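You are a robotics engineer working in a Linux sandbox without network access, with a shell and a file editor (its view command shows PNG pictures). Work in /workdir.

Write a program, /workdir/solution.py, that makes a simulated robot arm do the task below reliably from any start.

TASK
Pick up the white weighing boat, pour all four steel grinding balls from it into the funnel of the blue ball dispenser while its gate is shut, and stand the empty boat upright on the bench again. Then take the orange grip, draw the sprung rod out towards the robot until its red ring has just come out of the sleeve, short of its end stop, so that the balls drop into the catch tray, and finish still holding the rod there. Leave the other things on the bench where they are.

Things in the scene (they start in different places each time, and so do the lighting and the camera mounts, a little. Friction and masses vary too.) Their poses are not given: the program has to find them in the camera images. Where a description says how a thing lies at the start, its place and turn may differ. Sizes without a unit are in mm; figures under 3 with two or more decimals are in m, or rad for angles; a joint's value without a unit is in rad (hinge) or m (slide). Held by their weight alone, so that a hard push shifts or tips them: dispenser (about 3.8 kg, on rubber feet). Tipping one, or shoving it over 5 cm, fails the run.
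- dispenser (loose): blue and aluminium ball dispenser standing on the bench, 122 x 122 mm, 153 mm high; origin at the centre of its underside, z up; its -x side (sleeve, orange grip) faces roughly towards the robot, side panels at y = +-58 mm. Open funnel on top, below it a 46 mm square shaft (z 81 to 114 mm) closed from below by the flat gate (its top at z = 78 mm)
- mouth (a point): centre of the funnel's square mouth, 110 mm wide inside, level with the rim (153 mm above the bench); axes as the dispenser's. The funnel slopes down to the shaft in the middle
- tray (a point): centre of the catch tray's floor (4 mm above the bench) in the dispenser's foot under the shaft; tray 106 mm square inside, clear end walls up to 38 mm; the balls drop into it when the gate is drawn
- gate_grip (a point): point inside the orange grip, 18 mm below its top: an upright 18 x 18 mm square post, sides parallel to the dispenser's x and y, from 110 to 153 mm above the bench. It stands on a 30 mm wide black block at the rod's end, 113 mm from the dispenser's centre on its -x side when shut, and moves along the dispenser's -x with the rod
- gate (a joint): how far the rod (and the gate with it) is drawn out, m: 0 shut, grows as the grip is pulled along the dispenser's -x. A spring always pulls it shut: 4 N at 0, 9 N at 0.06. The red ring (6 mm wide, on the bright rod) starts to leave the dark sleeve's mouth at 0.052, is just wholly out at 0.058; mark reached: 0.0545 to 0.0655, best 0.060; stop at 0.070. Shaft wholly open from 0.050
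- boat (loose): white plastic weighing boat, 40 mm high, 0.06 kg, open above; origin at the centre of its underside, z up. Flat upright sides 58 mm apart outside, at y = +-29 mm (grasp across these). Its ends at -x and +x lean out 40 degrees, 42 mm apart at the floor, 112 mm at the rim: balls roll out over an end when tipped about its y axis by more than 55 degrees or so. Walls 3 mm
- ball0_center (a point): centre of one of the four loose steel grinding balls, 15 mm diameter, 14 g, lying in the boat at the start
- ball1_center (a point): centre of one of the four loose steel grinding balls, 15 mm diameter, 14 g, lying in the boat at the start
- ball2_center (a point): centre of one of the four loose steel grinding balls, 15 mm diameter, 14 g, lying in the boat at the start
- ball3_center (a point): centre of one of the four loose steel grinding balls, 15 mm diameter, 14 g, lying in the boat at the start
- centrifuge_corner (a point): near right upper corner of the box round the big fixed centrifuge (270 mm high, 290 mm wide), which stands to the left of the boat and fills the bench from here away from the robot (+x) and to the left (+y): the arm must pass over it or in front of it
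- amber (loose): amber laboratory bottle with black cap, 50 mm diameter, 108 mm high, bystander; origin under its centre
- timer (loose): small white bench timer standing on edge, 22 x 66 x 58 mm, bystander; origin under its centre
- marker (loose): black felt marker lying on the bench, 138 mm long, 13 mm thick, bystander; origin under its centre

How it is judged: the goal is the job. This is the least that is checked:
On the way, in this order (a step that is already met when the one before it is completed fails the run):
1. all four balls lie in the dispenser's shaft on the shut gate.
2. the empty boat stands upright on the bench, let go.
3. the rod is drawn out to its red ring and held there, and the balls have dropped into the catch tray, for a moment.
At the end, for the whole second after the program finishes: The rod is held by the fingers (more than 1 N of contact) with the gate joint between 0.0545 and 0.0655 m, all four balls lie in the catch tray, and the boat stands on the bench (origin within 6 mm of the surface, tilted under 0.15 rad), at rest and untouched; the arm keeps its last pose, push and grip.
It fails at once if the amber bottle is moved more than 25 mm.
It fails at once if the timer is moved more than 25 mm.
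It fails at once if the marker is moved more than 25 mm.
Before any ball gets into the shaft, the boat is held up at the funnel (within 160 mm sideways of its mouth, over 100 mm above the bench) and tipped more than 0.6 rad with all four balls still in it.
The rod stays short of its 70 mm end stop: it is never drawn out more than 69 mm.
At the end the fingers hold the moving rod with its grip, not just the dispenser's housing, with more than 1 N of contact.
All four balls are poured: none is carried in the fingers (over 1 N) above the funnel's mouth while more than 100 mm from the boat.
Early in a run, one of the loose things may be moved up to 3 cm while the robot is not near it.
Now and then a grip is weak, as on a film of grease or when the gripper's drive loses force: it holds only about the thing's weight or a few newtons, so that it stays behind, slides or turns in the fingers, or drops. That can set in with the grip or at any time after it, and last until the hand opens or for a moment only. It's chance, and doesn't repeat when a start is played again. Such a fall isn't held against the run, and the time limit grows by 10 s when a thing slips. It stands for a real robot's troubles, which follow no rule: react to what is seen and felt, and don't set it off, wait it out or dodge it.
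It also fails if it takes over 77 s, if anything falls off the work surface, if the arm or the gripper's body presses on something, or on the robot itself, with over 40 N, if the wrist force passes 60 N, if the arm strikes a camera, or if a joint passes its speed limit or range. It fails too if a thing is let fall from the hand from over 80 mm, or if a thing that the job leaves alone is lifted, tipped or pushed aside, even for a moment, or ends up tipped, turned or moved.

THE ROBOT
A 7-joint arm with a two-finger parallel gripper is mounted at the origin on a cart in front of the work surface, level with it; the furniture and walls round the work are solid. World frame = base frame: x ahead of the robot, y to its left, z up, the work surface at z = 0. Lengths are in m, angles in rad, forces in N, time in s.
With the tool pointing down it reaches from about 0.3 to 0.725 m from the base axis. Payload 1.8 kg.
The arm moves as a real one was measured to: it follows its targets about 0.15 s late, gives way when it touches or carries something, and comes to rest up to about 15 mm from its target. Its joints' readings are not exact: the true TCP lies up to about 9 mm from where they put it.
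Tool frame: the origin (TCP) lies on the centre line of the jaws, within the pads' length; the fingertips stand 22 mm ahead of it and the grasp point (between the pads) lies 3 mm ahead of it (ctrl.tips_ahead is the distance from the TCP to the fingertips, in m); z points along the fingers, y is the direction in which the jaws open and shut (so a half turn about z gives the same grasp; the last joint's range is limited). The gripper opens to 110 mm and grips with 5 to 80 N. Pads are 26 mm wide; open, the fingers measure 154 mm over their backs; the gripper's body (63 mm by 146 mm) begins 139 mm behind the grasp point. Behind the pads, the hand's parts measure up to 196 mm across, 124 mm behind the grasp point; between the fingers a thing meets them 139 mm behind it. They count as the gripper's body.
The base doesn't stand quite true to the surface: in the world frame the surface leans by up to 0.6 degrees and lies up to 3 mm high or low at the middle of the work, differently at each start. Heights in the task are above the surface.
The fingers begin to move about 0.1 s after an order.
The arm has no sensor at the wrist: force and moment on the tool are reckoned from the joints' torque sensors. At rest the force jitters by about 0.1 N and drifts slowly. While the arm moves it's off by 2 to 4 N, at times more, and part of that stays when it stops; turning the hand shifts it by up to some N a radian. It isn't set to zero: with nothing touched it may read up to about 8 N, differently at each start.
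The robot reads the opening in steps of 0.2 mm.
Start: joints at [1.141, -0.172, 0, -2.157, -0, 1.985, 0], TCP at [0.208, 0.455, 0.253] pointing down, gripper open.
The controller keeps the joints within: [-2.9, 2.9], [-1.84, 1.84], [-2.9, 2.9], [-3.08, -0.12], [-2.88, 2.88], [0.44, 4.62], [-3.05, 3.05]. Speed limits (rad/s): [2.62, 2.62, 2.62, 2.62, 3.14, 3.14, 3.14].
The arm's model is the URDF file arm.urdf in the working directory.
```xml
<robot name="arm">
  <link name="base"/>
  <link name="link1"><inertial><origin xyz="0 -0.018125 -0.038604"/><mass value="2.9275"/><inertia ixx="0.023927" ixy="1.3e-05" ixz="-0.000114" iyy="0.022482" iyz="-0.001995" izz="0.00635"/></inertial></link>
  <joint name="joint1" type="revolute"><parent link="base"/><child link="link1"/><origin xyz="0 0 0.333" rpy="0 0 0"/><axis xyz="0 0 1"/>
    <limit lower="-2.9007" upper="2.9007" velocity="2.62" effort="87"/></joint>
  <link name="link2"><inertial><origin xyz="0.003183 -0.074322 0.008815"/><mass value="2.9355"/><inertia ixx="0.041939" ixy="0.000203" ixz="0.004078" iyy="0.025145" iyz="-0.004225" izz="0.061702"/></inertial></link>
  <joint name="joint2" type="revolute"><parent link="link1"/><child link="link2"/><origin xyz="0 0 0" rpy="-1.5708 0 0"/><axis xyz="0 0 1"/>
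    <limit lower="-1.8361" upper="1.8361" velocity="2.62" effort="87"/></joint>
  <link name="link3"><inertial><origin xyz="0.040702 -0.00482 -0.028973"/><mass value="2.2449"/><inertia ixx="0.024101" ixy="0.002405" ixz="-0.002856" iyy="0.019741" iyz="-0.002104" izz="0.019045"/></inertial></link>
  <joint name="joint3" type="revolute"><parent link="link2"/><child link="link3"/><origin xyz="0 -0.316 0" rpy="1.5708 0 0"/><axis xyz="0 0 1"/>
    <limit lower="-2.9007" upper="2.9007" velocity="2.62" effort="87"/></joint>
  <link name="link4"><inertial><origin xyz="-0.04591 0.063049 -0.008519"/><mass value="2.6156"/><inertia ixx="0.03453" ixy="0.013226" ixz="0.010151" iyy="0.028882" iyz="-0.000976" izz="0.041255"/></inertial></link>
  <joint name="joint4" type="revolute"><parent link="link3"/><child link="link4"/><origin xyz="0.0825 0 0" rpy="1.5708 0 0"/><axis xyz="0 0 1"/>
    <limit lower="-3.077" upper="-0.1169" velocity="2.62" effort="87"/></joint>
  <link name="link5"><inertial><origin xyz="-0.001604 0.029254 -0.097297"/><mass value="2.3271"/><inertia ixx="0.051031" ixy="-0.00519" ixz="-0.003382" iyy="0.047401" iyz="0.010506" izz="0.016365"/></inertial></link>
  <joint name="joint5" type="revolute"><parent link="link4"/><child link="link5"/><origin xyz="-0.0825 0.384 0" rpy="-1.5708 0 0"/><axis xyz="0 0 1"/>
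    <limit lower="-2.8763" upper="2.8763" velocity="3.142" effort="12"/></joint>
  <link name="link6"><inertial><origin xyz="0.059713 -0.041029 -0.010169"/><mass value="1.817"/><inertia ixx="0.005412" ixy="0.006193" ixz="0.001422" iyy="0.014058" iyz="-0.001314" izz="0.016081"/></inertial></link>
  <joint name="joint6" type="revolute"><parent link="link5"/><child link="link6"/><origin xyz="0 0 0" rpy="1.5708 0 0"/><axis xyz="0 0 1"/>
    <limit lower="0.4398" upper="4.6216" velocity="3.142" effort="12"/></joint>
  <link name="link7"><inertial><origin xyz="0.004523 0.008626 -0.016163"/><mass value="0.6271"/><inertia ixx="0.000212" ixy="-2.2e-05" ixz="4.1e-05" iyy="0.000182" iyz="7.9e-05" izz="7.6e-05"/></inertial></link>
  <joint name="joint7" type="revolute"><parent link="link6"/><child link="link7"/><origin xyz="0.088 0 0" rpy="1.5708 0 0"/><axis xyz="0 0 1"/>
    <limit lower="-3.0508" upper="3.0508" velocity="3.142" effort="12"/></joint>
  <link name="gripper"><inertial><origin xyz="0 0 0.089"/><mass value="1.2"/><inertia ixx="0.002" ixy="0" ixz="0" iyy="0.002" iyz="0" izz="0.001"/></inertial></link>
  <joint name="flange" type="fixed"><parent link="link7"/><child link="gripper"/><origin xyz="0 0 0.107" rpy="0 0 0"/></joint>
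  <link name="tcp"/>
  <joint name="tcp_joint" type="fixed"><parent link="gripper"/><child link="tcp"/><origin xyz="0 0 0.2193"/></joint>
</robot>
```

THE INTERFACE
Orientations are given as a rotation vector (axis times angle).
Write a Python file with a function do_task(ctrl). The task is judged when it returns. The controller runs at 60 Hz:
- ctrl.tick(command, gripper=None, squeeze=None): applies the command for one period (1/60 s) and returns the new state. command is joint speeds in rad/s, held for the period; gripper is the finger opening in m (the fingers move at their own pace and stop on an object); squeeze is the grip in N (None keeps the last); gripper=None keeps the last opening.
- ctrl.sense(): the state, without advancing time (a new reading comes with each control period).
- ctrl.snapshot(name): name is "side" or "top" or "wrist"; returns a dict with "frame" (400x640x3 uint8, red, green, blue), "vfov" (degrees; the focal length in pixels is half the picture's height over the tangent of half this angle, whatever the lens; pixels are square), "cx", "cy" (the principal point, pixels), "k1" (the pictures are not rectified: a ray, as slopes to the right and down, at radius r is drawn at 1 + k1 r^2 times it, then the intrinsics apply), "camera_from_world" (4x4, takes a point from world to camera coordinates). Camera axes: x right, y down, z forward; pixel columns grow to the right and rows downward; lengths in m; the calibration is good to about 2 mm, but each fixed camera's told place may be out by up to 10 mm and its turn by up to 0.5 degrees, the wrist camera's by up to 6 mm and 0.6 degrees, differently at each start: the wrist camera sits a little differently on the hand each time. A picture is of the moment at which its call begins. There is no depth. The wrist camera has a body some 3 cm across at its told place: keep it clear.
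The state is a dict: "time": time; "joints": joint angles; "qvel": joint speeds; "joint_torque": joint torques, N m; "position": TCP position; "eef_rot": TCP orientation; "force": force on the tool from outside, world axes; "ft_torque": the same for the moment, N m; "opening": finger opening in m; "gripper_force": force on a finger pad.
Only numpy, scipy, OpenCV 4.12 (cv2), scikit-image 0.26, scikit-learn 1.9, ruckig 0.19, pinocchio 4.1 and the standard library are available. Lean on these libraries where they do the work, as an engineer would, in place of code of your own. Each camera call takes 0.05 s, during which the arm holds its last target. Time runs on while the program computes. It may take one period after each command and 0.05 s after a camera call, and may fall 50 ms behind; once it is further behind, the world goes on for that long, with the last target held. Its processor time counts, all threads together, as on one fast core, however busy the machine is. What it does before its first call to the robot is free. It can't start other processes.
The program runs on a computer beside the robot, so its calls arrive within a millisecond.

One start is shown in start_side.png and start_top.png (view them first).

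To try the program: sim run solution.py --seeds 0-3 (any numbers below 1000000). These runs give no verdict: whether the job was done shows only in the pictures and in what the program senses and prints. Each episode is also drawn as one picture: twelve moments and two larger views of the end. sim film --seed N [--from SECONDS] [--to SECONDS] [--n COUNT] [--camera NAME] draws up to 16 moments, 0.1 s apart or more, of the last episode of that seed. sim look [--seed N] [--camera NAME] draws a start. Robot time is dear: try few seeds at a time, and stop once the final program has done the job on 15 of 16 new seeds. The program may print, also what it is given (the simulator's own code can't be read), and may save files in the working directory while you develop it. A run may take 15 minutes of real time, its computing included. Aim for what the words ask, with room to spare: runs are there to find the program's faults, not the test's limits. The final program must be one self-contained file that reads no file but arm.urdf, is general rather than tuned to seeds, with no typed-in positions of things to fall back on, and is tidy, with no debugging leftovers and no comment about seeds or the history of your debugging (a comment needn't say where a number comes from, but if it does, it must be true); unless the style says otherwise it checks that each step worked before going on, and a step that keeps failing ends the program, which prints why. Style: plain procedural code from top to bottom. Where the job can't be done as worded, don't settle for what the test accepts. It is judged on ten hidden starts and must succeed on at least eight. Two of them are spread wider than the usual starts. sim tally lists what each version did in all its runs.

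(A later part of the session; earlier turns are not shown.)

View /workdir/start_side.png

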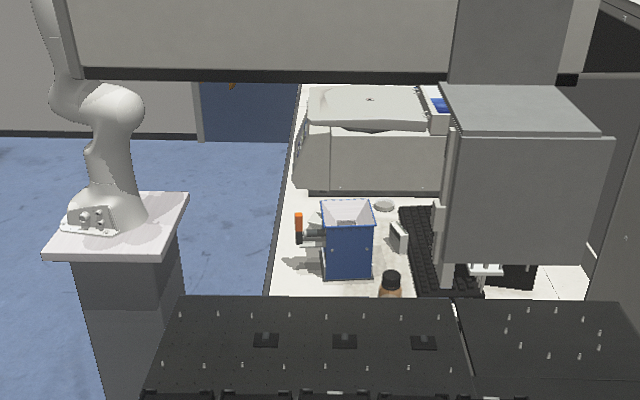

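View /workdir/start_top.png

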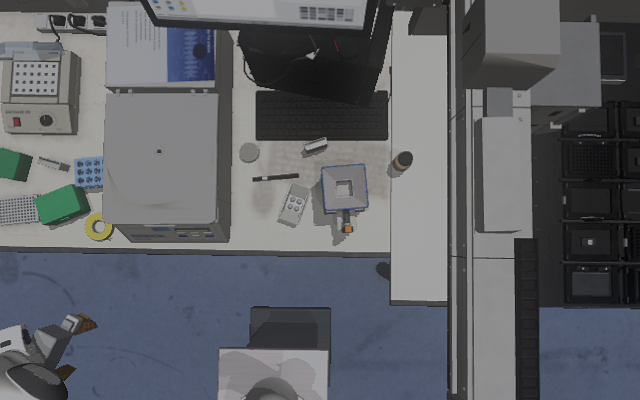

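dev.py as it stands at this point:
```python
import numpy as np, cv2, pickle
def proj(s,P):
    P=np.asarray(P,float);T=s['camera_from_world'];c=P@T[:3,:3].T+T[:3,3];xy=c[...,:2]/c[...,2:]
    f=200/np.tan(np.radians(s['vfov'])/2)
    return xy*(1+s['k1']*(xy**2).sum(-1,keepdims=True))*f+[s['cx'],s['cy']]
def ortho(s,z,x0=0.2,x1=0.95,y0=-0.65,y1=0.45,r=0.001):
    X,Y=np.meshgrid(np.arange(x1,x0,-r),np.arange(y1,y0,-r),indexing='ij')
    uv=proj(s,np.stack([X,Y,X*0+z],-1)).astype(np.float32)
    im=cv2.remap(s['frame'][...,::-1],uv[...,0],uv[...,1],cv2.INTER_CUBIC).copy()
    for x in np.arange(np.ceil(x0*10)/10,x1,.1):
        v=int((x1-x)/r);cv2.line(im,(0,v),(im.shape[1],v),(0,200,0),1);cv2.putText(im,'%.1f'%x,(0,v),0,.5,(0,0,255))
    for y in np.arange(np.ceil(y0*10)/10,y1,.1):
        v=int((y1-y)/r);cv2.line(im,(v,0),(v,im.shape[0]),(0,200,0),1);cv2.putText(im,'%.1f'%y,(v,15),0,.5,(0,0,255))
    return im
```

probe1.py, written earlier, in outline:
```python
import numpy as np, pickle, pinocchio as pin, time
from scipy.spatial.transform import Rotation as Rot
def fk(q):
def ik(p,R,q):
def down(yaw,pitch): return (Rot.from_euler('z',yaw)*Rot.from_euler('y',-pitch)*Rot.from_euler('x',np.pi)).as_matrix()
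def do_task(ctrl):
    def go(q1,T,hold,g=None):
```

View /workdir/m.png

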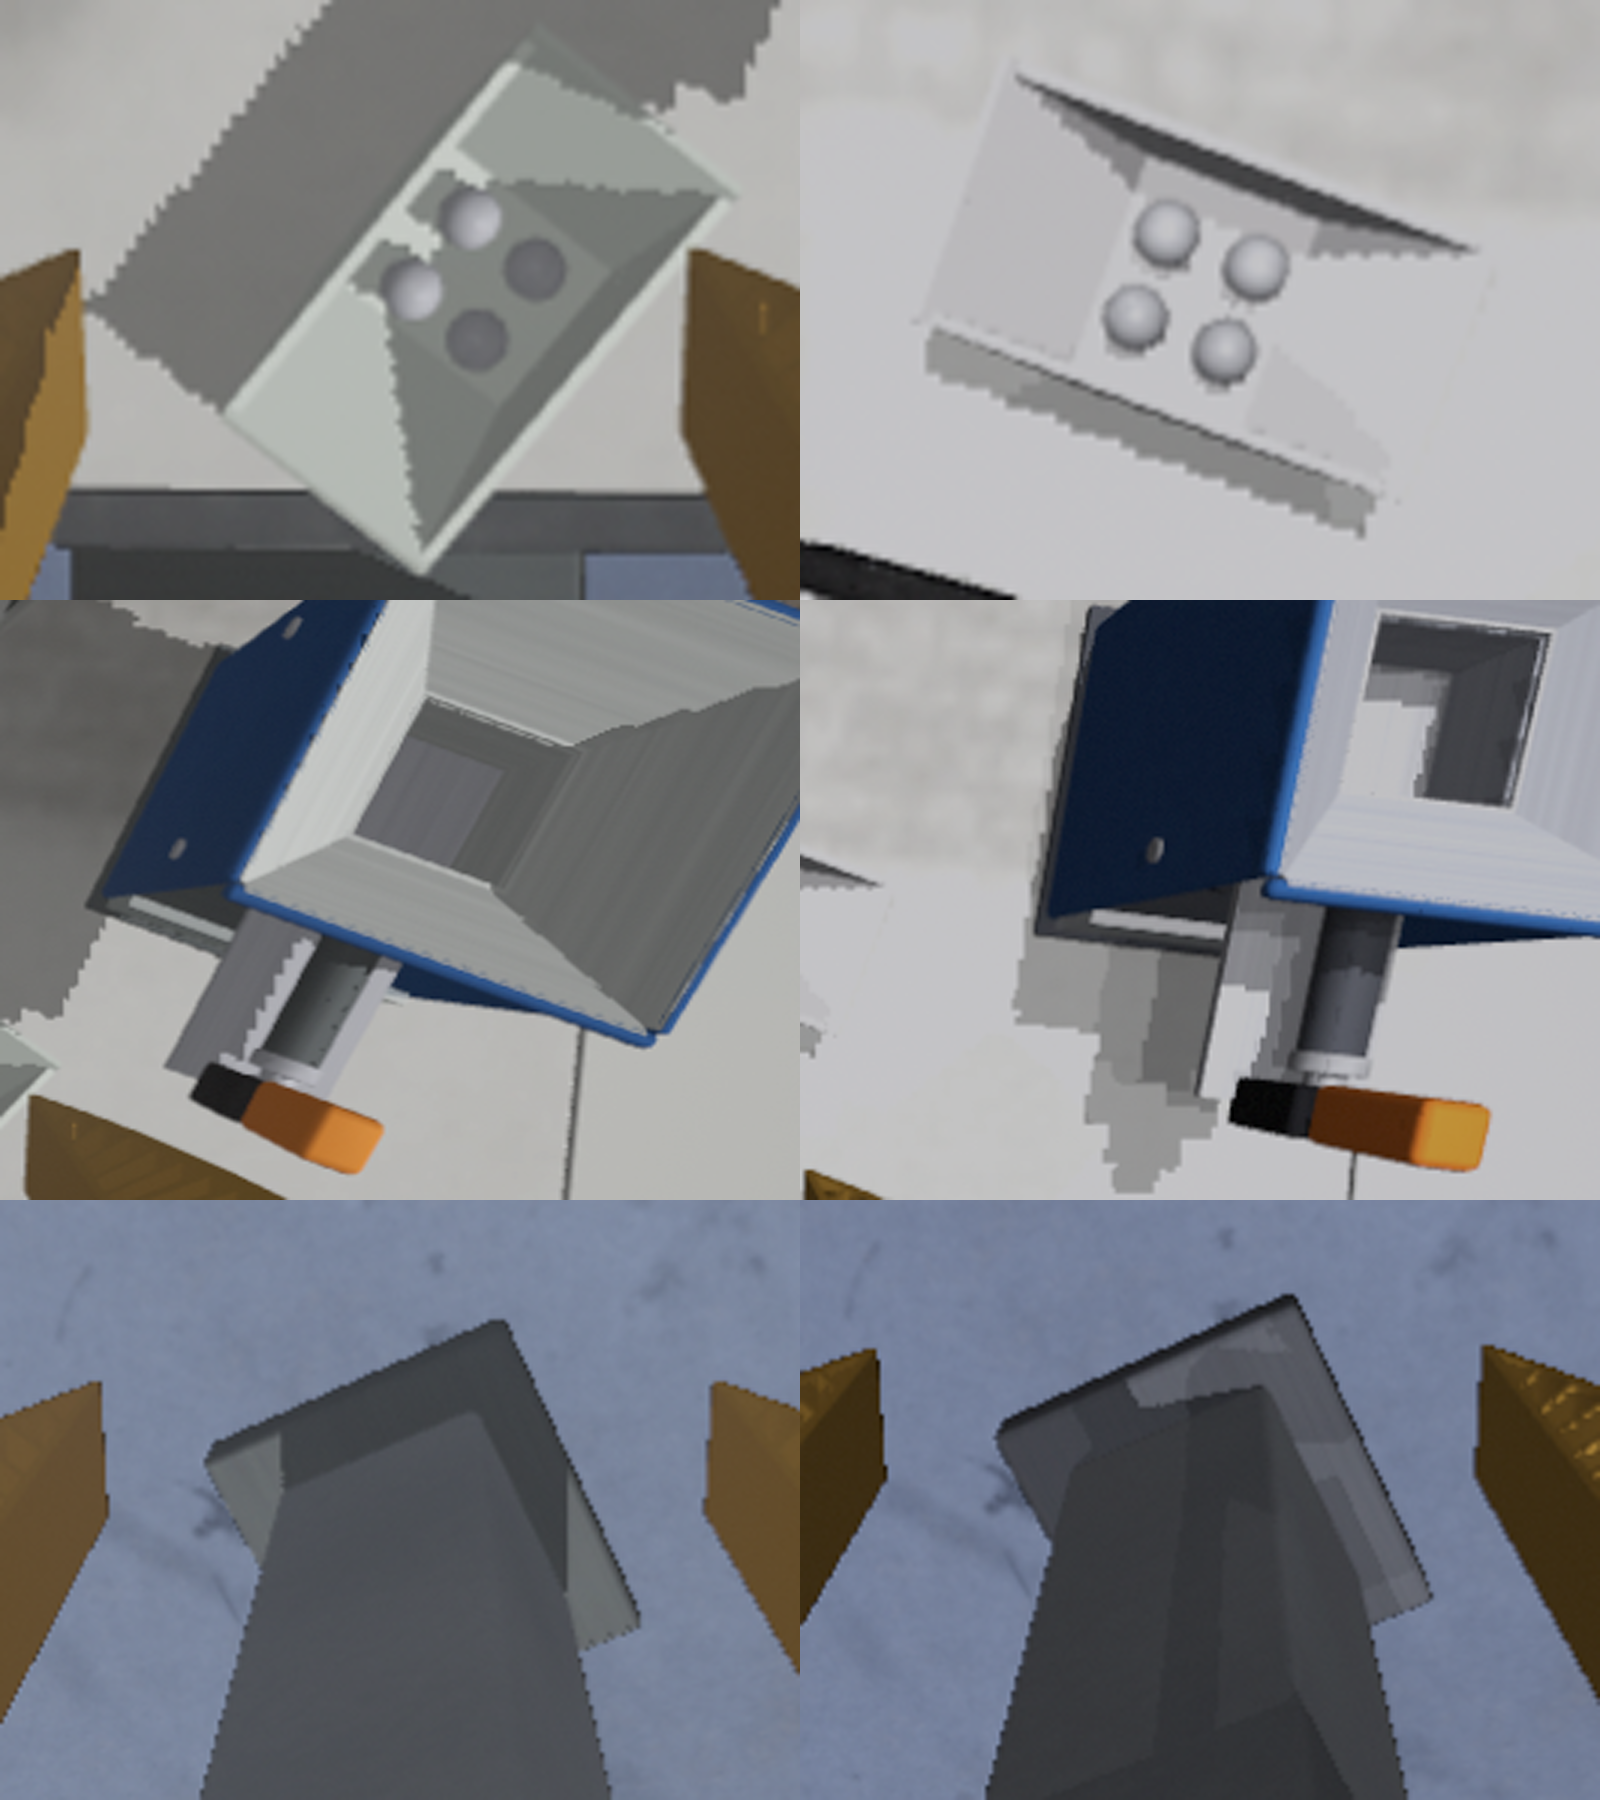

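```bash
cd /workdir; cat > t1.py <<'E'
from dev import *
from probe1 import fk
import glob
np.set_printoptions(precision=4,suppress=True,linewidth=200)
def ray(s,uv):
    f=200/np.tan(np.radians(s['vfov'])/2);d=(np.asarray(uv,float)-[s['cx'],s['cy']])/f;x=d.copy()
    for i in range(3): x=d/(1+s['k1']*(x**2).sum(-1,keepdims=True))
    return np.concatenate([x,np.ones(x.shape[:-1]+(1,))],-1)
out=[];o2=[]
for f in sorted(glob.glob('data/p1_*')):
    log,pics=pickle.load(open(f,'rb'));w=[p for p in pics if p[0]=='wrist']
    n,s,c=w[0];p,R=fk(s['joints']);T=np.eye(4);T[:3,:3]=R;T[:3,3]=p;X=c['camera_from_world']@T
    fr=c['frame'].astype(float);m=(fr[...,0]-fr[...,2])>8
    pts=[]
    for side,sl in((-1,slice(150,320)),(1,slice(320,480))):
        mm=np.zeros_like(m);mm[180:300,sl]=m[180:300,sl];v0=np.where(mm.any(1))[0][0]
        us=[(np.where(mm[v])[0][-1]+.5 if side<0 else np.where(mm[v])[0][0]-.5) for v in range(v0+3,v0+28)]
        u=np.polyval(np.polyfit(np.arange(3,28),us,1),0);pts.append((u,v0-.5))
    r=ray(c,pts);d=s['opening']/np.linalg.norm(r[0]-r[1]);mid=r.mean(0)*d
    sh=mid-(X@[.013,0,.022,1])[:3];print(pts,d,sh)
    X2=X.copy();X2[:3,3]+=sh
    for k in (0,4):
      c2=dict(w[k][2],camera_from_world=X2)
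      Z,Y=np.meshgrid(np.arange(.03,-.14,-.00025),np.arange(-.11,.11,.00025),indexing='ij')
      uv=proj(c2,np.stack([Z*0+.013,Y,Z],-1)).astype(np.float32);im=cv2.remap(c2['frame'][...,::-1],uv[...,0],uv[...,1],1).copy()
      for z in np.arange(.022,-.14,-.02): cv2.line(im,(0,int((.03-z)*4000)),(880,int((.03-z)*4000)),(0,255,0))
      for y in np.arange(-.1,.11,.02): cv2.line(im,(int((y+.11)*4000),0),(int((y+.11)*4000),700),(0,255,0))
      out.append(im)
    for k,z in ((1,0),(2,0)):
      n,s,c=w[k];c=dict(c);c['camera_from_world']=c['camera_from_world'].copy();c['camera_from_world'][:3,3]+=sh
      o2.append(ortho(c,z,.35,.85,-.4,.3))
cv2.imwrite('m.png',np.vstack([np.hstack(out[:2]),np.hstack(out[2:])]))
cv2.imwrite('m2.png',np.vstack([np.hstack(o2[:2]),np.hstack(o2[2:])]))
E
python t1.py
```

View /workdir/m.png

View /workdir/m2.png

```text
[(np.float64(237.17153846153855), np.float64(219.5)), (np.float64(405.8800000000002), np.float64(219.5))] 0.22905653380655097 [-0.      0.0019 -0.0029]
[(np.float64(231.03461538461548), np.float64(210.5)), (np.float64(397.5069230769231), np.float64(209.5))] 0.23211828226899472 [-0.0048 -0.0042  0.0001]
```

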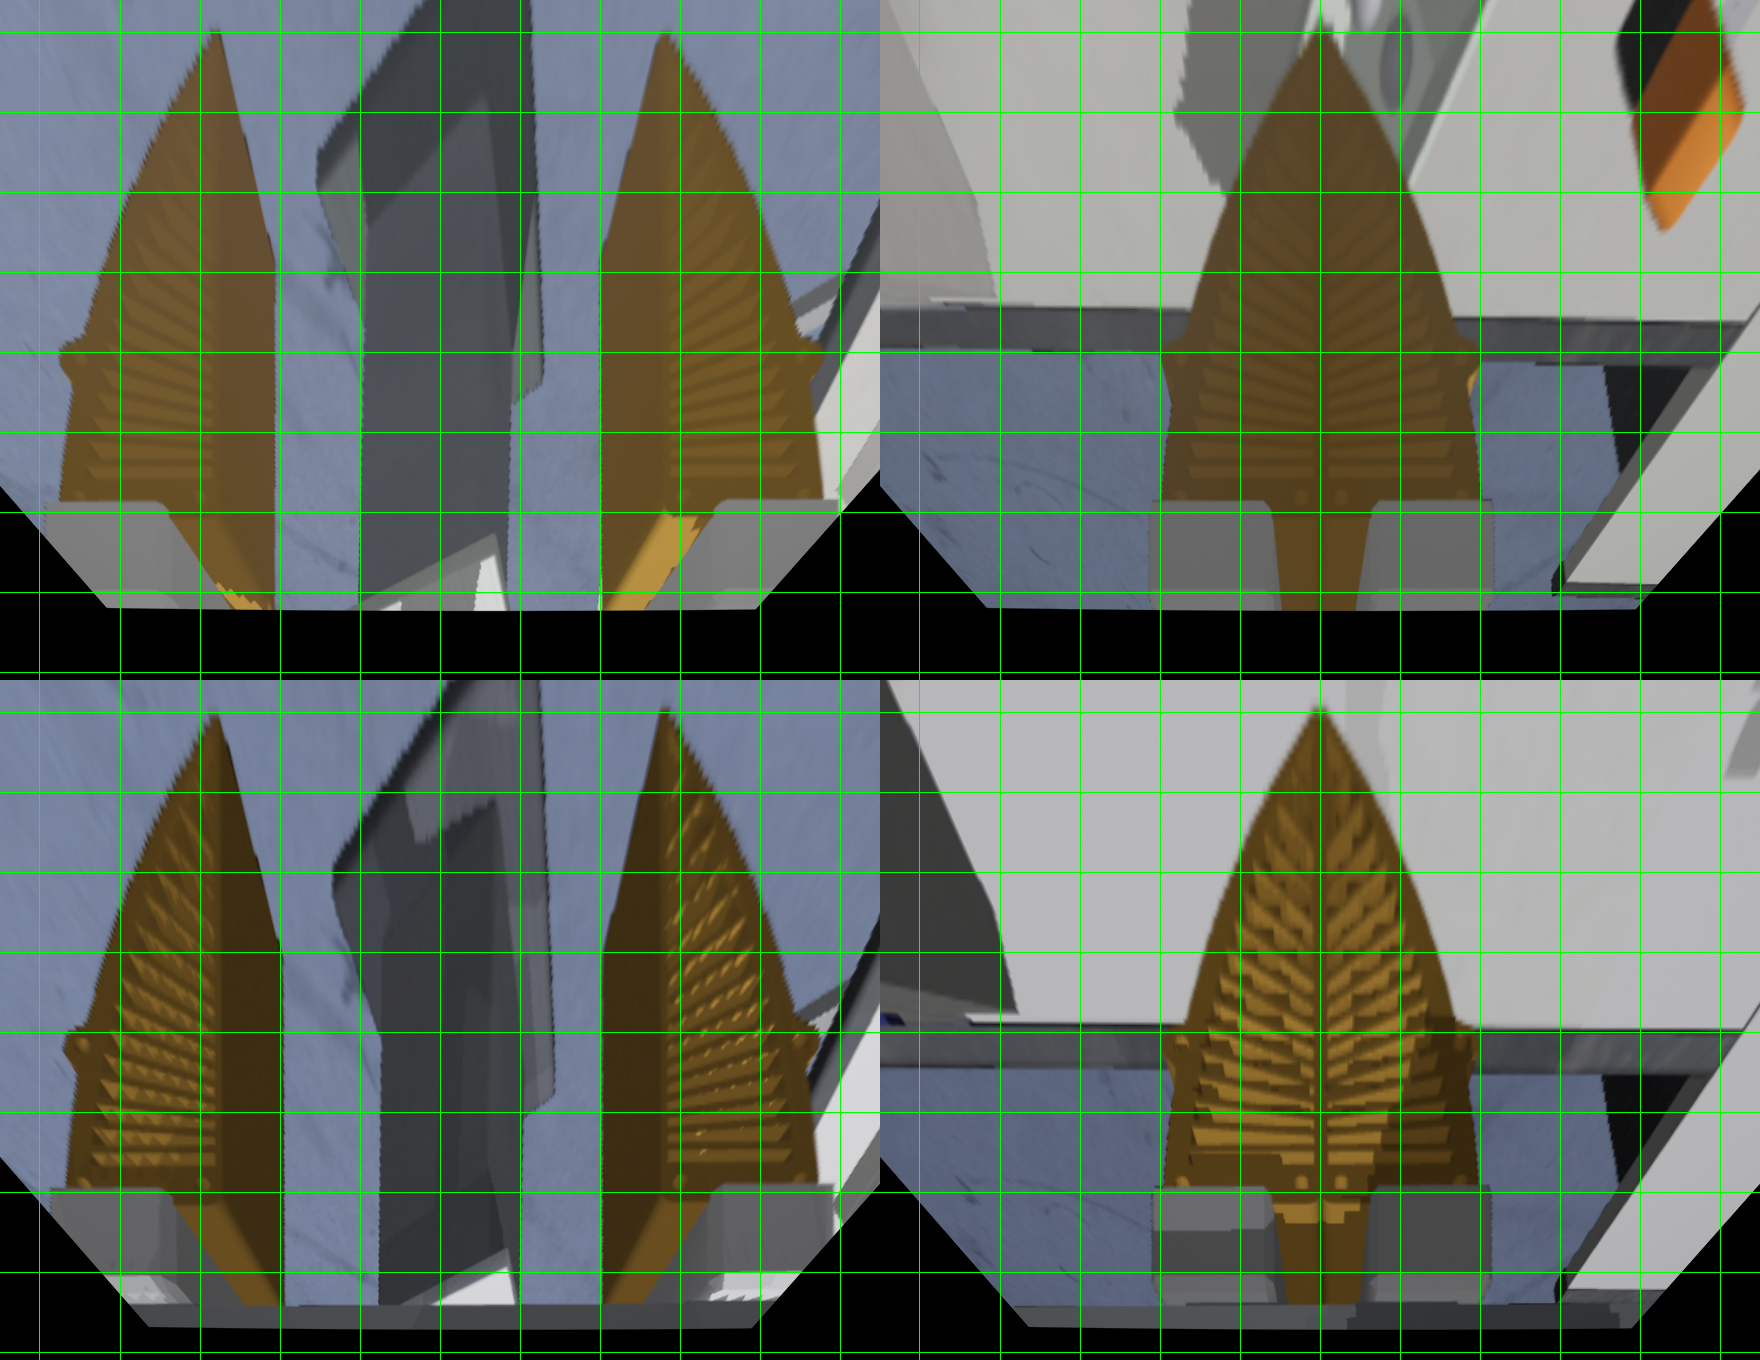

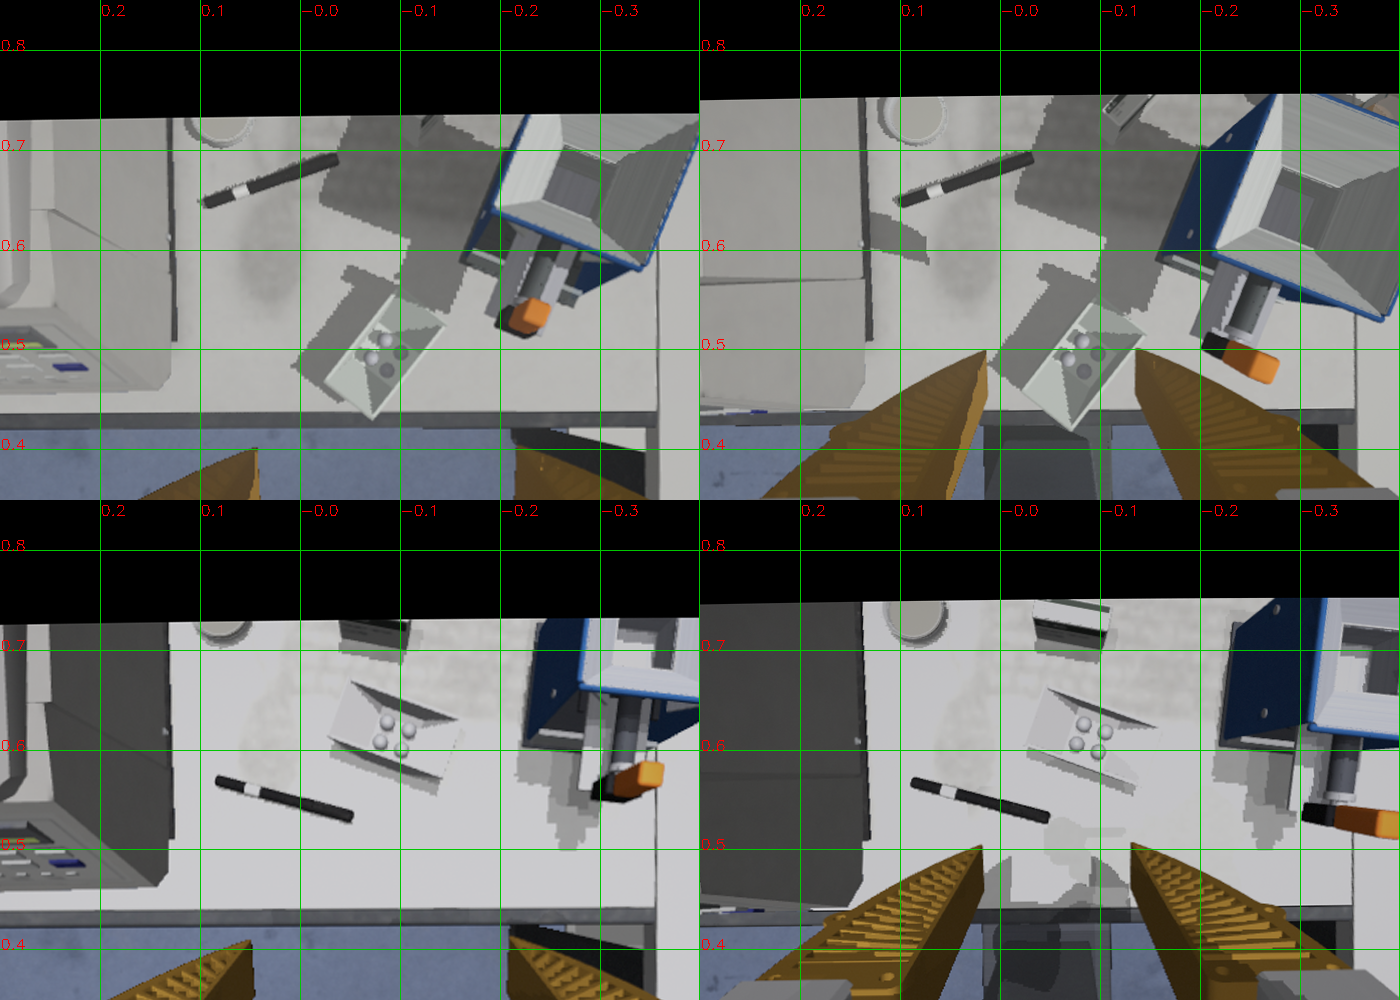

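```bash
cd /workdir; mkdir -p parts; cat > parts/a_head.py <<'E'
"""Pour four balls from a weighing boat into a dispenser, then hold its gate open.

Things are found by fitting 3-D edge models to the camera pictures. Grasp, pour and
set-down poses are chosen by their clearance from what was found. Poses are 4x4
matrices in the world frame; lengths are in m, angles in rad.
"""
import itertools

import cv2
import numpy as np
import pinocchio as pin
from scipy.spatial.transform import Rotation

cv2.setNumThreads(1)

DT = 1 / 60
UP = np.array([0.0, 0.0, 1.0])

BOAT_HEIGHT, BOAT_WIDTH, BOAT_LIP, BOAT_FOOT = 0.040, 0.058, 0.056, 0.0225
BALL_RADIUS = 0.0075
RIM_HEIGHT, GATE_HEIGHT = 0.153, 0.078
POST_X, POST_WIDTH = -0.113, 0.018
TIMER_SIZE = (0.022, 0.066, 0.058)
CENTRIFUGE_HEIGHT = 0.270
TIPS_AHEAD, PAD_HALF_WIDTH = 0.022, 0.013


class StepFailed(Exception):
    """A step could not be done; the message says why."""


# ---------------------------------------------------------------- geometry

def pose(position=(0, 0, 0), yaw=0.0, pitch=0.0, roll=0.0):
    T = np.eye(4)
    T[:3, :3] = pin.rpy.rpyToMatrix(float(roll), float(pitch), float(yaw))
    T[:3, 3] = position
    return T


def apply(T, points):
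    return np.asarray(points) @ T[:3, :3].T + T[:3, 3]


def shifted(T, offset):
    return pose(offset) @ T


def heading(T):
    return np.arctan2(T[1, 0], T[0, 0])


def tilt(T):
    return np.arccos(np.clip(T[2, 2], -1, 1))


def difference(A, B):
    """Distance and angle between two poses."""
    return np.linalg.norm(A[:3, 3] - B[:3, 3]), np.linalg.norm(pin.log3(A[:3, :3].T @ B[:3, :3]))


def rectangle(half_x, half_y, z, centre_x=0.0):
    return np.array([[centre_x + sx * half_x, sy * half_y, z]
                     for sx, sy in ((1, -1), (1, 1), (-1, 1), (-1, -1))])


inv = np.linalg.inv


E
cat > parts/b_vision.py <<'E'
# ---------------------------------------------------------------- pictures

def make_view(shot, correction=(0, 0, 0)):
    """A picture with its camera model; correction shifts the scene in camera axes."""
    return {"frame": shot["frame"], "k1": shot["k1"], "centre": np.array([shot["cx"], shot["cy"]]),
            "focal": shot["frame"].shape[0] / 2 / np.tan(np.radians(shot["vfov"]) / 2),
            "from_world": shifted(shot["camera_from_world"], correction), "fields": {}}


def eye(view):
    return inv(view["from_world"])[:3, 3]


def project(view, points):
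    local = apply(view["from_world"], points)
    slopes = local[..., :2] / np.maximum(local[..., 2:], 0.01)
    return slopes * (1 + view["k1"] * (slopes ** 2).sum(-1, keepdims=True)) * view["focal"] + view["centre"]


def rays(view, pixels):
    """Viewing rays in camera axes, of unit depth."""
    drawn = (np.asarray(pixels, float) - view["centre"]) / view["focal"]
    slopes = drawn / (1 + view["k1"] * (drawn ** 2).sum(-1, keepdims=True))
    return np.concatenate([slopes, np.ones_like(slopes[..., :1])], -1)


def on_plane(view, pixels, z):
    direction = rays(view, pixels) @ view["from_world"][:3, :3]
    origin = eye(view)
    return origin + direction * (z - origin[2]) / direction[..., 2:]


def sample(image, pixels):
    return cv2.remap(image, pixels.astype(np.float32), None, cv2.INTER_LINEAR)


def edge_field(view, blur):
    """Edges as (cos 2a, sin 2a) of their normal's angle a; faint ones count nearly as much as strong ones."""
    fields = view["fields"]
    if not fields:
        smooth = cv2.GaussianBlur(view["frame"].astype(np.float32), (0, 0), 0.7)
        gx, gy = (cv2.Sobel(smooth, cv2.CV_32F, *order) for order in ((1, 0), (0, 1)))
        thin = cv2.Canny((4 * gx).astype(np.int16), (4 * gy).astype(np.int16), 20, 36, L2gradient=True) > 0
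        gx, gy = gx[thin], gy[thin]
        power = (gx ** 2 + gy ** 2).sum(1)
        weight = 1 / (power + 14 * np.sqrt(power))
        fields[0] = np.zeros(thin.shape + (2,), np.float32)
        fields[0][thin] = np.c_[(gx ** 2 - gy ** 2).sum(1), 2 * (gx * gy).sum(1)] * weight[:, None]
    if blur not in fields:
        fields[blur] = cv2.GaussianBlur(fields[0], (0, 0), blur) * np.float32(2.3 * blur)
    return fields[blur]


def edge_support(view, blur, pixels, tangents):
    """For each pixel, 0 to 1: how well an edge runs there along the given tangent."""
    angle = 2 * np.arctan2(tangents[..., 0], -tangents[..., 1])
    field = sample(edge_field(view, blur), pixels)
    along = field[..., 0] * np.cos(angle) + field[..., 1] * np.sin(angle)
    across = field[..., 1] * np.cos(angle) - field[..., 0] * np.sin(angle)
    return np.clip(along - np.abs(across), 0, 1)


def mount_correction(shot, state):
    """Offset of the wrist camera from its told place, from where it sees the open fingertips."""
    view = make_view(shot)
    corners = apply(tool_pose(state), [[PAD_HALF_WIDTH, side * state["opening"] / 2, TIPS_AHEAD] for side in (-1, 1)])
    frame = view["frame"].astype(int)
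    finger = frame[..., 0] - frame[..., 2] > 8
    seen = []
    for (u, v), inwards in zip(sorted(project(view, corners).astype(int).tolist()), (1, -1)):
        patch = finger[v - 25:v + 55, u - 25:u + 26][:, ::inwards].astype(np.uint8)
        count, labels, stats, _ = cv2.connectedComponentsWithStats(patch)
        if count < 2:
            raise StepFailed("the wrist camera does not see the fingertips")
        patch = labels == 1 + np.argmax(stats[1:, cv2.CC_STAT_AREA])
        top = np.argmax(patch.any(1))
        rows = np.arange(3, 28)
        inner_edge = 25.5 - np.argmax(patch[top + rows, ::-1], 1)
        seen.append((u + inwards * np.polyfit(rows, inner_edge, 1)[1], v - 25.5 + top))
    left, right = rays(view, seen)
    middle = (left + right) / 2 * state["opening"] / np.linalg.norm(left - right)
    return middle - apply(view["from_world"], corners.mean(0))


# ---------------------------------------------------------------- edge models

def edge_points(start, end, faces=(UP, UP), inside=False, spacing=0.005):
    """Rows of point, tangent, the normals of the two faces that meet there, and an inside flag."""
    length = np.linalg.norm(end - start)
    count = max(2, round(length / spacing))
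    return [np.r_[start + (end - start) * (i + 0.5) / count, (end - start) / length, faces[0], faces[1], inside]
            for i in range(count)]


def loop_edges(corners, **options):
    return [row for i in range(4) for row in edge_points(corners[i - 1], corners[i], **options)]


def solid_edges(bottom, top):
    """Edges of a convex body between two rectangles."""
    normals = [np.cross(bottom[i] - bottom[i - 1], top[i] - bottom[i]) for i in range(4)]
    rows = loop_edges(top)
    for i in range(4):
        rows += edge_points(bottom[i - 1], bottom[i], (normals[i], normals[i]))
        rows += edge_points(bottom[i], top[i], (normals[i], normals[(i + 1) % 4]))
    return rows


def hollow_edges(floor, opening):
    """Edges of a hollow that is looked into through its opening."""
    rows = loop_edges(opening) + loop_edges(floor, inside=True)
    for low, high in zip(floor, opening):
        rows += edge_points(low, high, inside=True)
    return rows


BOAT_OPENING = rectangle(0.0525, 0.026, BOAT_HEIGHT)
BOAT_CORNERS = np.r_[rectangle(BOAT_FOOT, BOAT_WIDTH / 2, 0), rectangle(BOAT_LIP, BOAT_WIDTH / 2, BOAT_HEIGHT)]
BOAT = {"opening": BOAT_OPENING[1], "outline": BOAT_CORNERS[5], "edges": np.array(
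    solid_edges(BOAT_CORNERS[:4], BOAT_CORNERS[4:]) + hollow_edges(rectangle(0.021, 0.026, 0.003), BOAT_OPENING))}
MOUTH = rectangle(0.055, 0.055, RIM_HEIGHT)
DISPENSER = {"opening": MOUTH[1], "edges": np.array(
    hollow_edges(rectangle(0.023, 0.023, 0.114), MOUTH) + loop_edges(rectangle(0.059, 0.059, RIM_HEIGHT - 0.001))
    + solid_edges(*(rectangle(POST_WIDTH / 2, POST_WIDTH / 2, z, POST_X) for z in (0.110, RIM_HEIGHT))))}
TIMER_CORNERS = [rectangle(TIMER_SIZE[0] / 2, TIMER_SIZE[1] / 2, z) for z in (0, TIMER_SIZE[2])]
TIMER = {"opening": TIMER_CORNERS[1][1], "outline": TIMER_CORNERS[1][1], "edges": np.array(solid_edges(*TIMER_CORNERS))}


def seen_through(opening, points, camera):
    """Whether the line from each point to the camera passes through the opening (half x, half y, z)."""
    sight = camera - points
    crossing = points + sight * ((opening[2] - points[:, 2]) / sight[:, 2])[:, None]
    return (np.abs(crossing[:, :2]) <= opening[:2]).all(1)


def visible_edges(model, T, view):
    edges = model["edges"]
    camera = apply(inv(T), eye(view))
    sight = camera - edges[:, :3]
    facing = ((sight * edges[:, 6:9]).sum(1) > 0) | ((sight * edges[:, 9:12]).sum(1) > 0)
    edges = edges[facing & ((edges[:, 12] == 0) | seen_through(model["opening"], edges[:, :3], camera))]
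    return edges[:, :3], edges[:, 3:6]


def nudged(T, step):
    return T @ pose(step[:3], step[5], step[4], step[3])


def fit(model, T, views, spread, blurs=(3, 3, 1.6, 1.6, 1.6, 0.9, 0.9, 0.9, 0.9), tries=250):
    """Cross-entropy search for the pose whose edges the pictures support best; returns pose and support.

    spread is the doubt about T along and about its own x, y and z.
    """
    random = np.random.default_rng(0)
    spread = np.asarray(spread, float)
    mean, covariance = np.zeros(6), np.diag(spread ** 2)
    for blur in blurs:
        steps = np.clip(random.multivariate_normal(mean, covariance, tries), -2.5 * spread, 2.5 * spread)
        steps[0] = mean
        current = nudged(T, mean)
        score = np.zeros(tries)
        for view in views:
            points, tangents = visible_edges(model, current, view)
            if len(points) == 0:
                continue
            pixels = project(view, apply(current, points))
            tangents = project(view, apply(current, points + 1e-3 * tangents)) - pixels
            slopes = np.array([project(view, apply(nudged(T, mean + h), points)) - pixels for h in 1e-4 * np.eye(6)])
            moved = pixels + np.tensordot(steps - mean, slopes / 1e-4, 1)
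            score += edge_support(view, blur, moved, tangents).mean(1) / len(views)
        best = steps[np.argsort(-score)[:tries // 16]]
        mean = best[:len(best) // 2].mean(0)
        covariance = 1.3 * np.cov(best.T) + 0.05 * covariance
    return nudged(T, mean), score.max()


def find_balls(view, T, half_size, z, step=0.0012):
    """Centres (in T's frame) of the round outlines of a ball's size within a rectangle at height z."""
    grid = np.array([[x, y, z] for x in np.arange(-half_size[0], half_size[0], step)
                     for y in np.arange(-half_size[1], half_size[1], step)])
    angles = np.linspace(0, 2 * np.pi, 20, endpoint=False)
    circle = np.c_[np.cos(angles), np.sin(angles), 0 * angles]
    centres = apply(view["from_world"], apply(T, grid))
    sight = centres.mean(0) / np.linalg.norm(centres.mean(0))
    circle = Rotation.align_vectors([sight], [UP])[0].apply(circle)
    pixels = project(view, apply(inv(view["from_world"]), centres[:, None] + BALL_RADIUS * circle))
    score = edge_support(view, 0.9, pixels, np.roll(pixels[0], 1, 0) - np.roll(pixels[0], -1, 0)).mean(1)
    balls = []
    while score.max() > 0.33:
        balls.append(grid[np.argmax(score)])
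        score[np.linalg.norm(grid - balls[-1], axis=1) < 1.6 * BALL_RADIUS] = 0
    return balls


def balls_in_boat(view, boat):
    return len(find_balls(view, boat, (0.019, 0.021), 0.003 + BALL_RADIUS))


# ---------------------------------------------------------------- finding things

CELL = 0.002
MAP = np.stack(np.meshgrid(np.arange(0.30, 0.82, CELL), np.arange(-0.48, 0.30, CELL), indexing="ij"), -1)


def map_pixels(view, z):
    """Where each cell of the map of the arm's reach, at height z, lies in the picture."""
    return project(view, np.dstack([MAP, np.full(MAP.shape[:2], z)]))


def outline_candidates(model, views, bench_z, allowed, count):
    """Likely poses of an upright thing, from the match of its top rectangle with the edges on the map."""
    half_x, half_y, height = model["outline"]
    field = 0
    for view in views:
        flat = {"frame": sample(view["frame"], map_pixels(view, bench_z + height)), "fields": {}}
        field = field + edge_field(flat, 1.2)
    field = field[..., 0] + 1j * field[..., 1]
    rim = np.array(loop_edges(rectangle(half_x - 0.001, half_y - 0.001, 0), spacing=0.006))
    margin = int(np.hypot(half_x, half_y) / CELL) + 2
    yaws = np.radians(np.arange(0, 180, 6))
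    score = np.zeros((len(yaws),) + field.shape, np.float32)
    for k, yaw in enumerate(yaws):
        turn = pose(yaw=yaw)
        cells = np.round(apply(turn, rim[:, :3])[:, :2] / CELL).astype(int) + margin
        for sideways in (0, 1):
            side = np.abs(rim[:, 3 + sideways]) > 0.5
            along = np.real(field * np.exp(2j * (yaw + sideways * np.pi / 2))).astype(np.float32)
            along = np.pad(np.maximum(along, 0), margin)
            for i, j in cells[side]:
                score[k] += along[i:i + field.shape[0], j:j + field.shape[1]]
    best_yaw, score = yaws[score.argmax(0)], score.max(0) * allowed
    candidates = []
    for _ in range(count):
        cell = np.unravel_index(score.argmax(), score.shape)
        candidates.append(pose([*MAP[cell], bench_z], best_yaw[cell]))
        score[np.linalg.norm(MAP - MAP[cell], axis=-1) < 0.012] = 0
    return candidates


def map_distance(T, half_size):
    """Distance of each map cell from a rectangle centred on T."""
    local = (MAP - T[:2, 3]) @ T[:2, :2]
    return np.linalg.norm(np.maximum(np.abs(local) - half_size, 0), axis=-1)


def find_dispenser(top):
    """Rough pose from the top picture: an orange post with a funnel behind it."""
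    hsv = cv2.cvtColor(sample(top["frame"], map_pixels(top, RIM_HEIGHT)), cv2.COLOR_RGB2HSV)
    orange = cv2.inRange(hsv, (5, 130, 70), (24, 255, 255))
    _, labels, stats, _ = cv2.connectedComponentsWithStats(orange)
    fits = []
    for label in 1 + np.argsort(-stats[1:, cv2.CC_STAT_AREA])[:4]:
        post = MAP[labels == label].mean(0)
        for yaw in np.arctan2(post[1], post[0]) + np.radians(np.arange(-48, 49, 12)):
            guess = pose([*post, 0], yaw) @ pose([-POST_X, 0, 0])
            fits.append(fit(DISPENSER, guess, [top], (0.004, 0.008, 0, 0, 0, 0.06), (1.6, 1.6, 0.9), 100))
    if not fits:
        raise StepFailed("no orange grip is to be seen")
    return max(fits, key=lambda found: found[1])[0]


def refit_dispenser(dispenser, view, doubt):
    """Refine the pose in a wrist picture; also starts from around it, as it may have been moved."""
    starts = [(0, 0)] + [(doubt * np.cos(a), doubt * np.sin(a)) for a in np.arange(8) * np.pi / 4 if doubt > 0.01]
    rough = max((fit(DISPENSER, shifted(dispenser, (x, y, 0)), [view], (0.007, 0.007, 0.004, 0, 0, 0.05),
                     (6, 3, 3, 1.6, 1.6), 160) for x, y in starts), key=lambda found: found[1])[0]
    return fit(DISPENSER, rough, [view], (0.002, 0.002, 0.004, 0, 0, 0.015))


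def find_upright(model, views, bench_z, allowed, count):
    """Candidate poses with their support in the last view, best first."""
    fits = [fit(model, guess, views[-1:], (0.004, 0.004, 0.002, 0, 0, 0.06), (3, 1.6, 1.6, 0.9, 0.9), 130)
            for guess in outline_candidates(model, views, bench_z, allowed, count)]
    return sorted(fits, key=lambda found: -found[1])


E
cat > probe2.py <<'E'
from probe1 import *
def do_task(ctrl):
    s=ctrl.sense();qc=s['joints'].copy();log=[];pics=[]
    def go(q1,T,hold,g=None):
        nonlocal qc
        q0=qc.copy();n=int(T*60)
        for i in range(n+int(hold*60)):
            u=min(1,(i+1)/n);q=q0+(q1-q0)*u**3*(10-15*u+6*u*u)
            s=ctrl.tick((q-qc)*60,gripper=g);qc=q;log.append((qc.copy(),s))
    def snap(*ns):
        for n in ns: pics.append((n,ctrl.sense(),ctrl.snapshot(n)))
    snap('wrist','top')
    go(ik(np.array([.41,-.11,.36]),down(0,.42),qc),1.6,.35);snap('wrist','top','side')
    pickle.dump(pics,open('data/p2_%d.pkl'%(time.time()*10%1e6),'wb'))
E
for s in 11 19 23 33 36 44 10 6; do sim run probe2.py --seeds $s | head -2; done
```

```text
seed 11: stopped at 0.00 s: the program stopped with an error, or used up its computing time (0.0 s)
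  peaks (forces smoothed over 0.04 s; joint_speed as a share of its limit): {'wrist_N': 0.0, 'joint_speed': 0.0}
seed 19: stopped at 0.00 s: the program stopped with an error, or used up its computing time (0.0 s)
  peaks (forces smoothed over 0.04 s; joint_speed as a share of its limit): {'wrist_N': 0.0, 'joint_speed': 0.0}
seed 23: stopped at 0.00 s: the program stopped with an error, or used up its computing time (0.0 s)
  peaks (forces smoothed over 0.04 s; joint_speed as a share of its limit): {'wrist_N': 0.0, 'joint_speed': 0.0}
seed 33: stopped at 0.00 s: the program stopped with an error, or used up its computing time (0.0 s)
  peaks (forces smoothed over 0.04 s; joint_speed as a share of its limit): {'wrist_N': 0.0, 'joint_speed': 0.0}
seed 36: stopped at 0.00 s: the program stopped with an error, or used up its computing time (0.0 s)
  peaks (forces smoothed over 0.04 s; joint_speed as a share of its limit): {'wrist_N': 0.0, 'joint_speed': 0.0}
seed 44: stopped at 0.00 s: the program stopped with an error, or used up its computing time (0.0 s)
  peaks (forces smoothed over 0.04 s; joint_speed as a share of its limit): {'wrist_N': 0.0, 'joint_speed': 0.0}
seed 10: stopped at 0.00 s: the program stopped with an error, or used up its computing time (0.0 s)
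  peaks (forces smoothed over 0.04 s; joint_speed as a share of its limit): {'wrist_N': 0.0, 'joint_speed': 0.0}
seed 6: stopped at 0.00 s: the program stopped with an error, or used up its computing time (0.0 s)
  peaks (forces smoothed over 0.04 s; joint_speed as a share of its limit): {'wrist_N': 0.0, 'joint_speed': 0.0}
```

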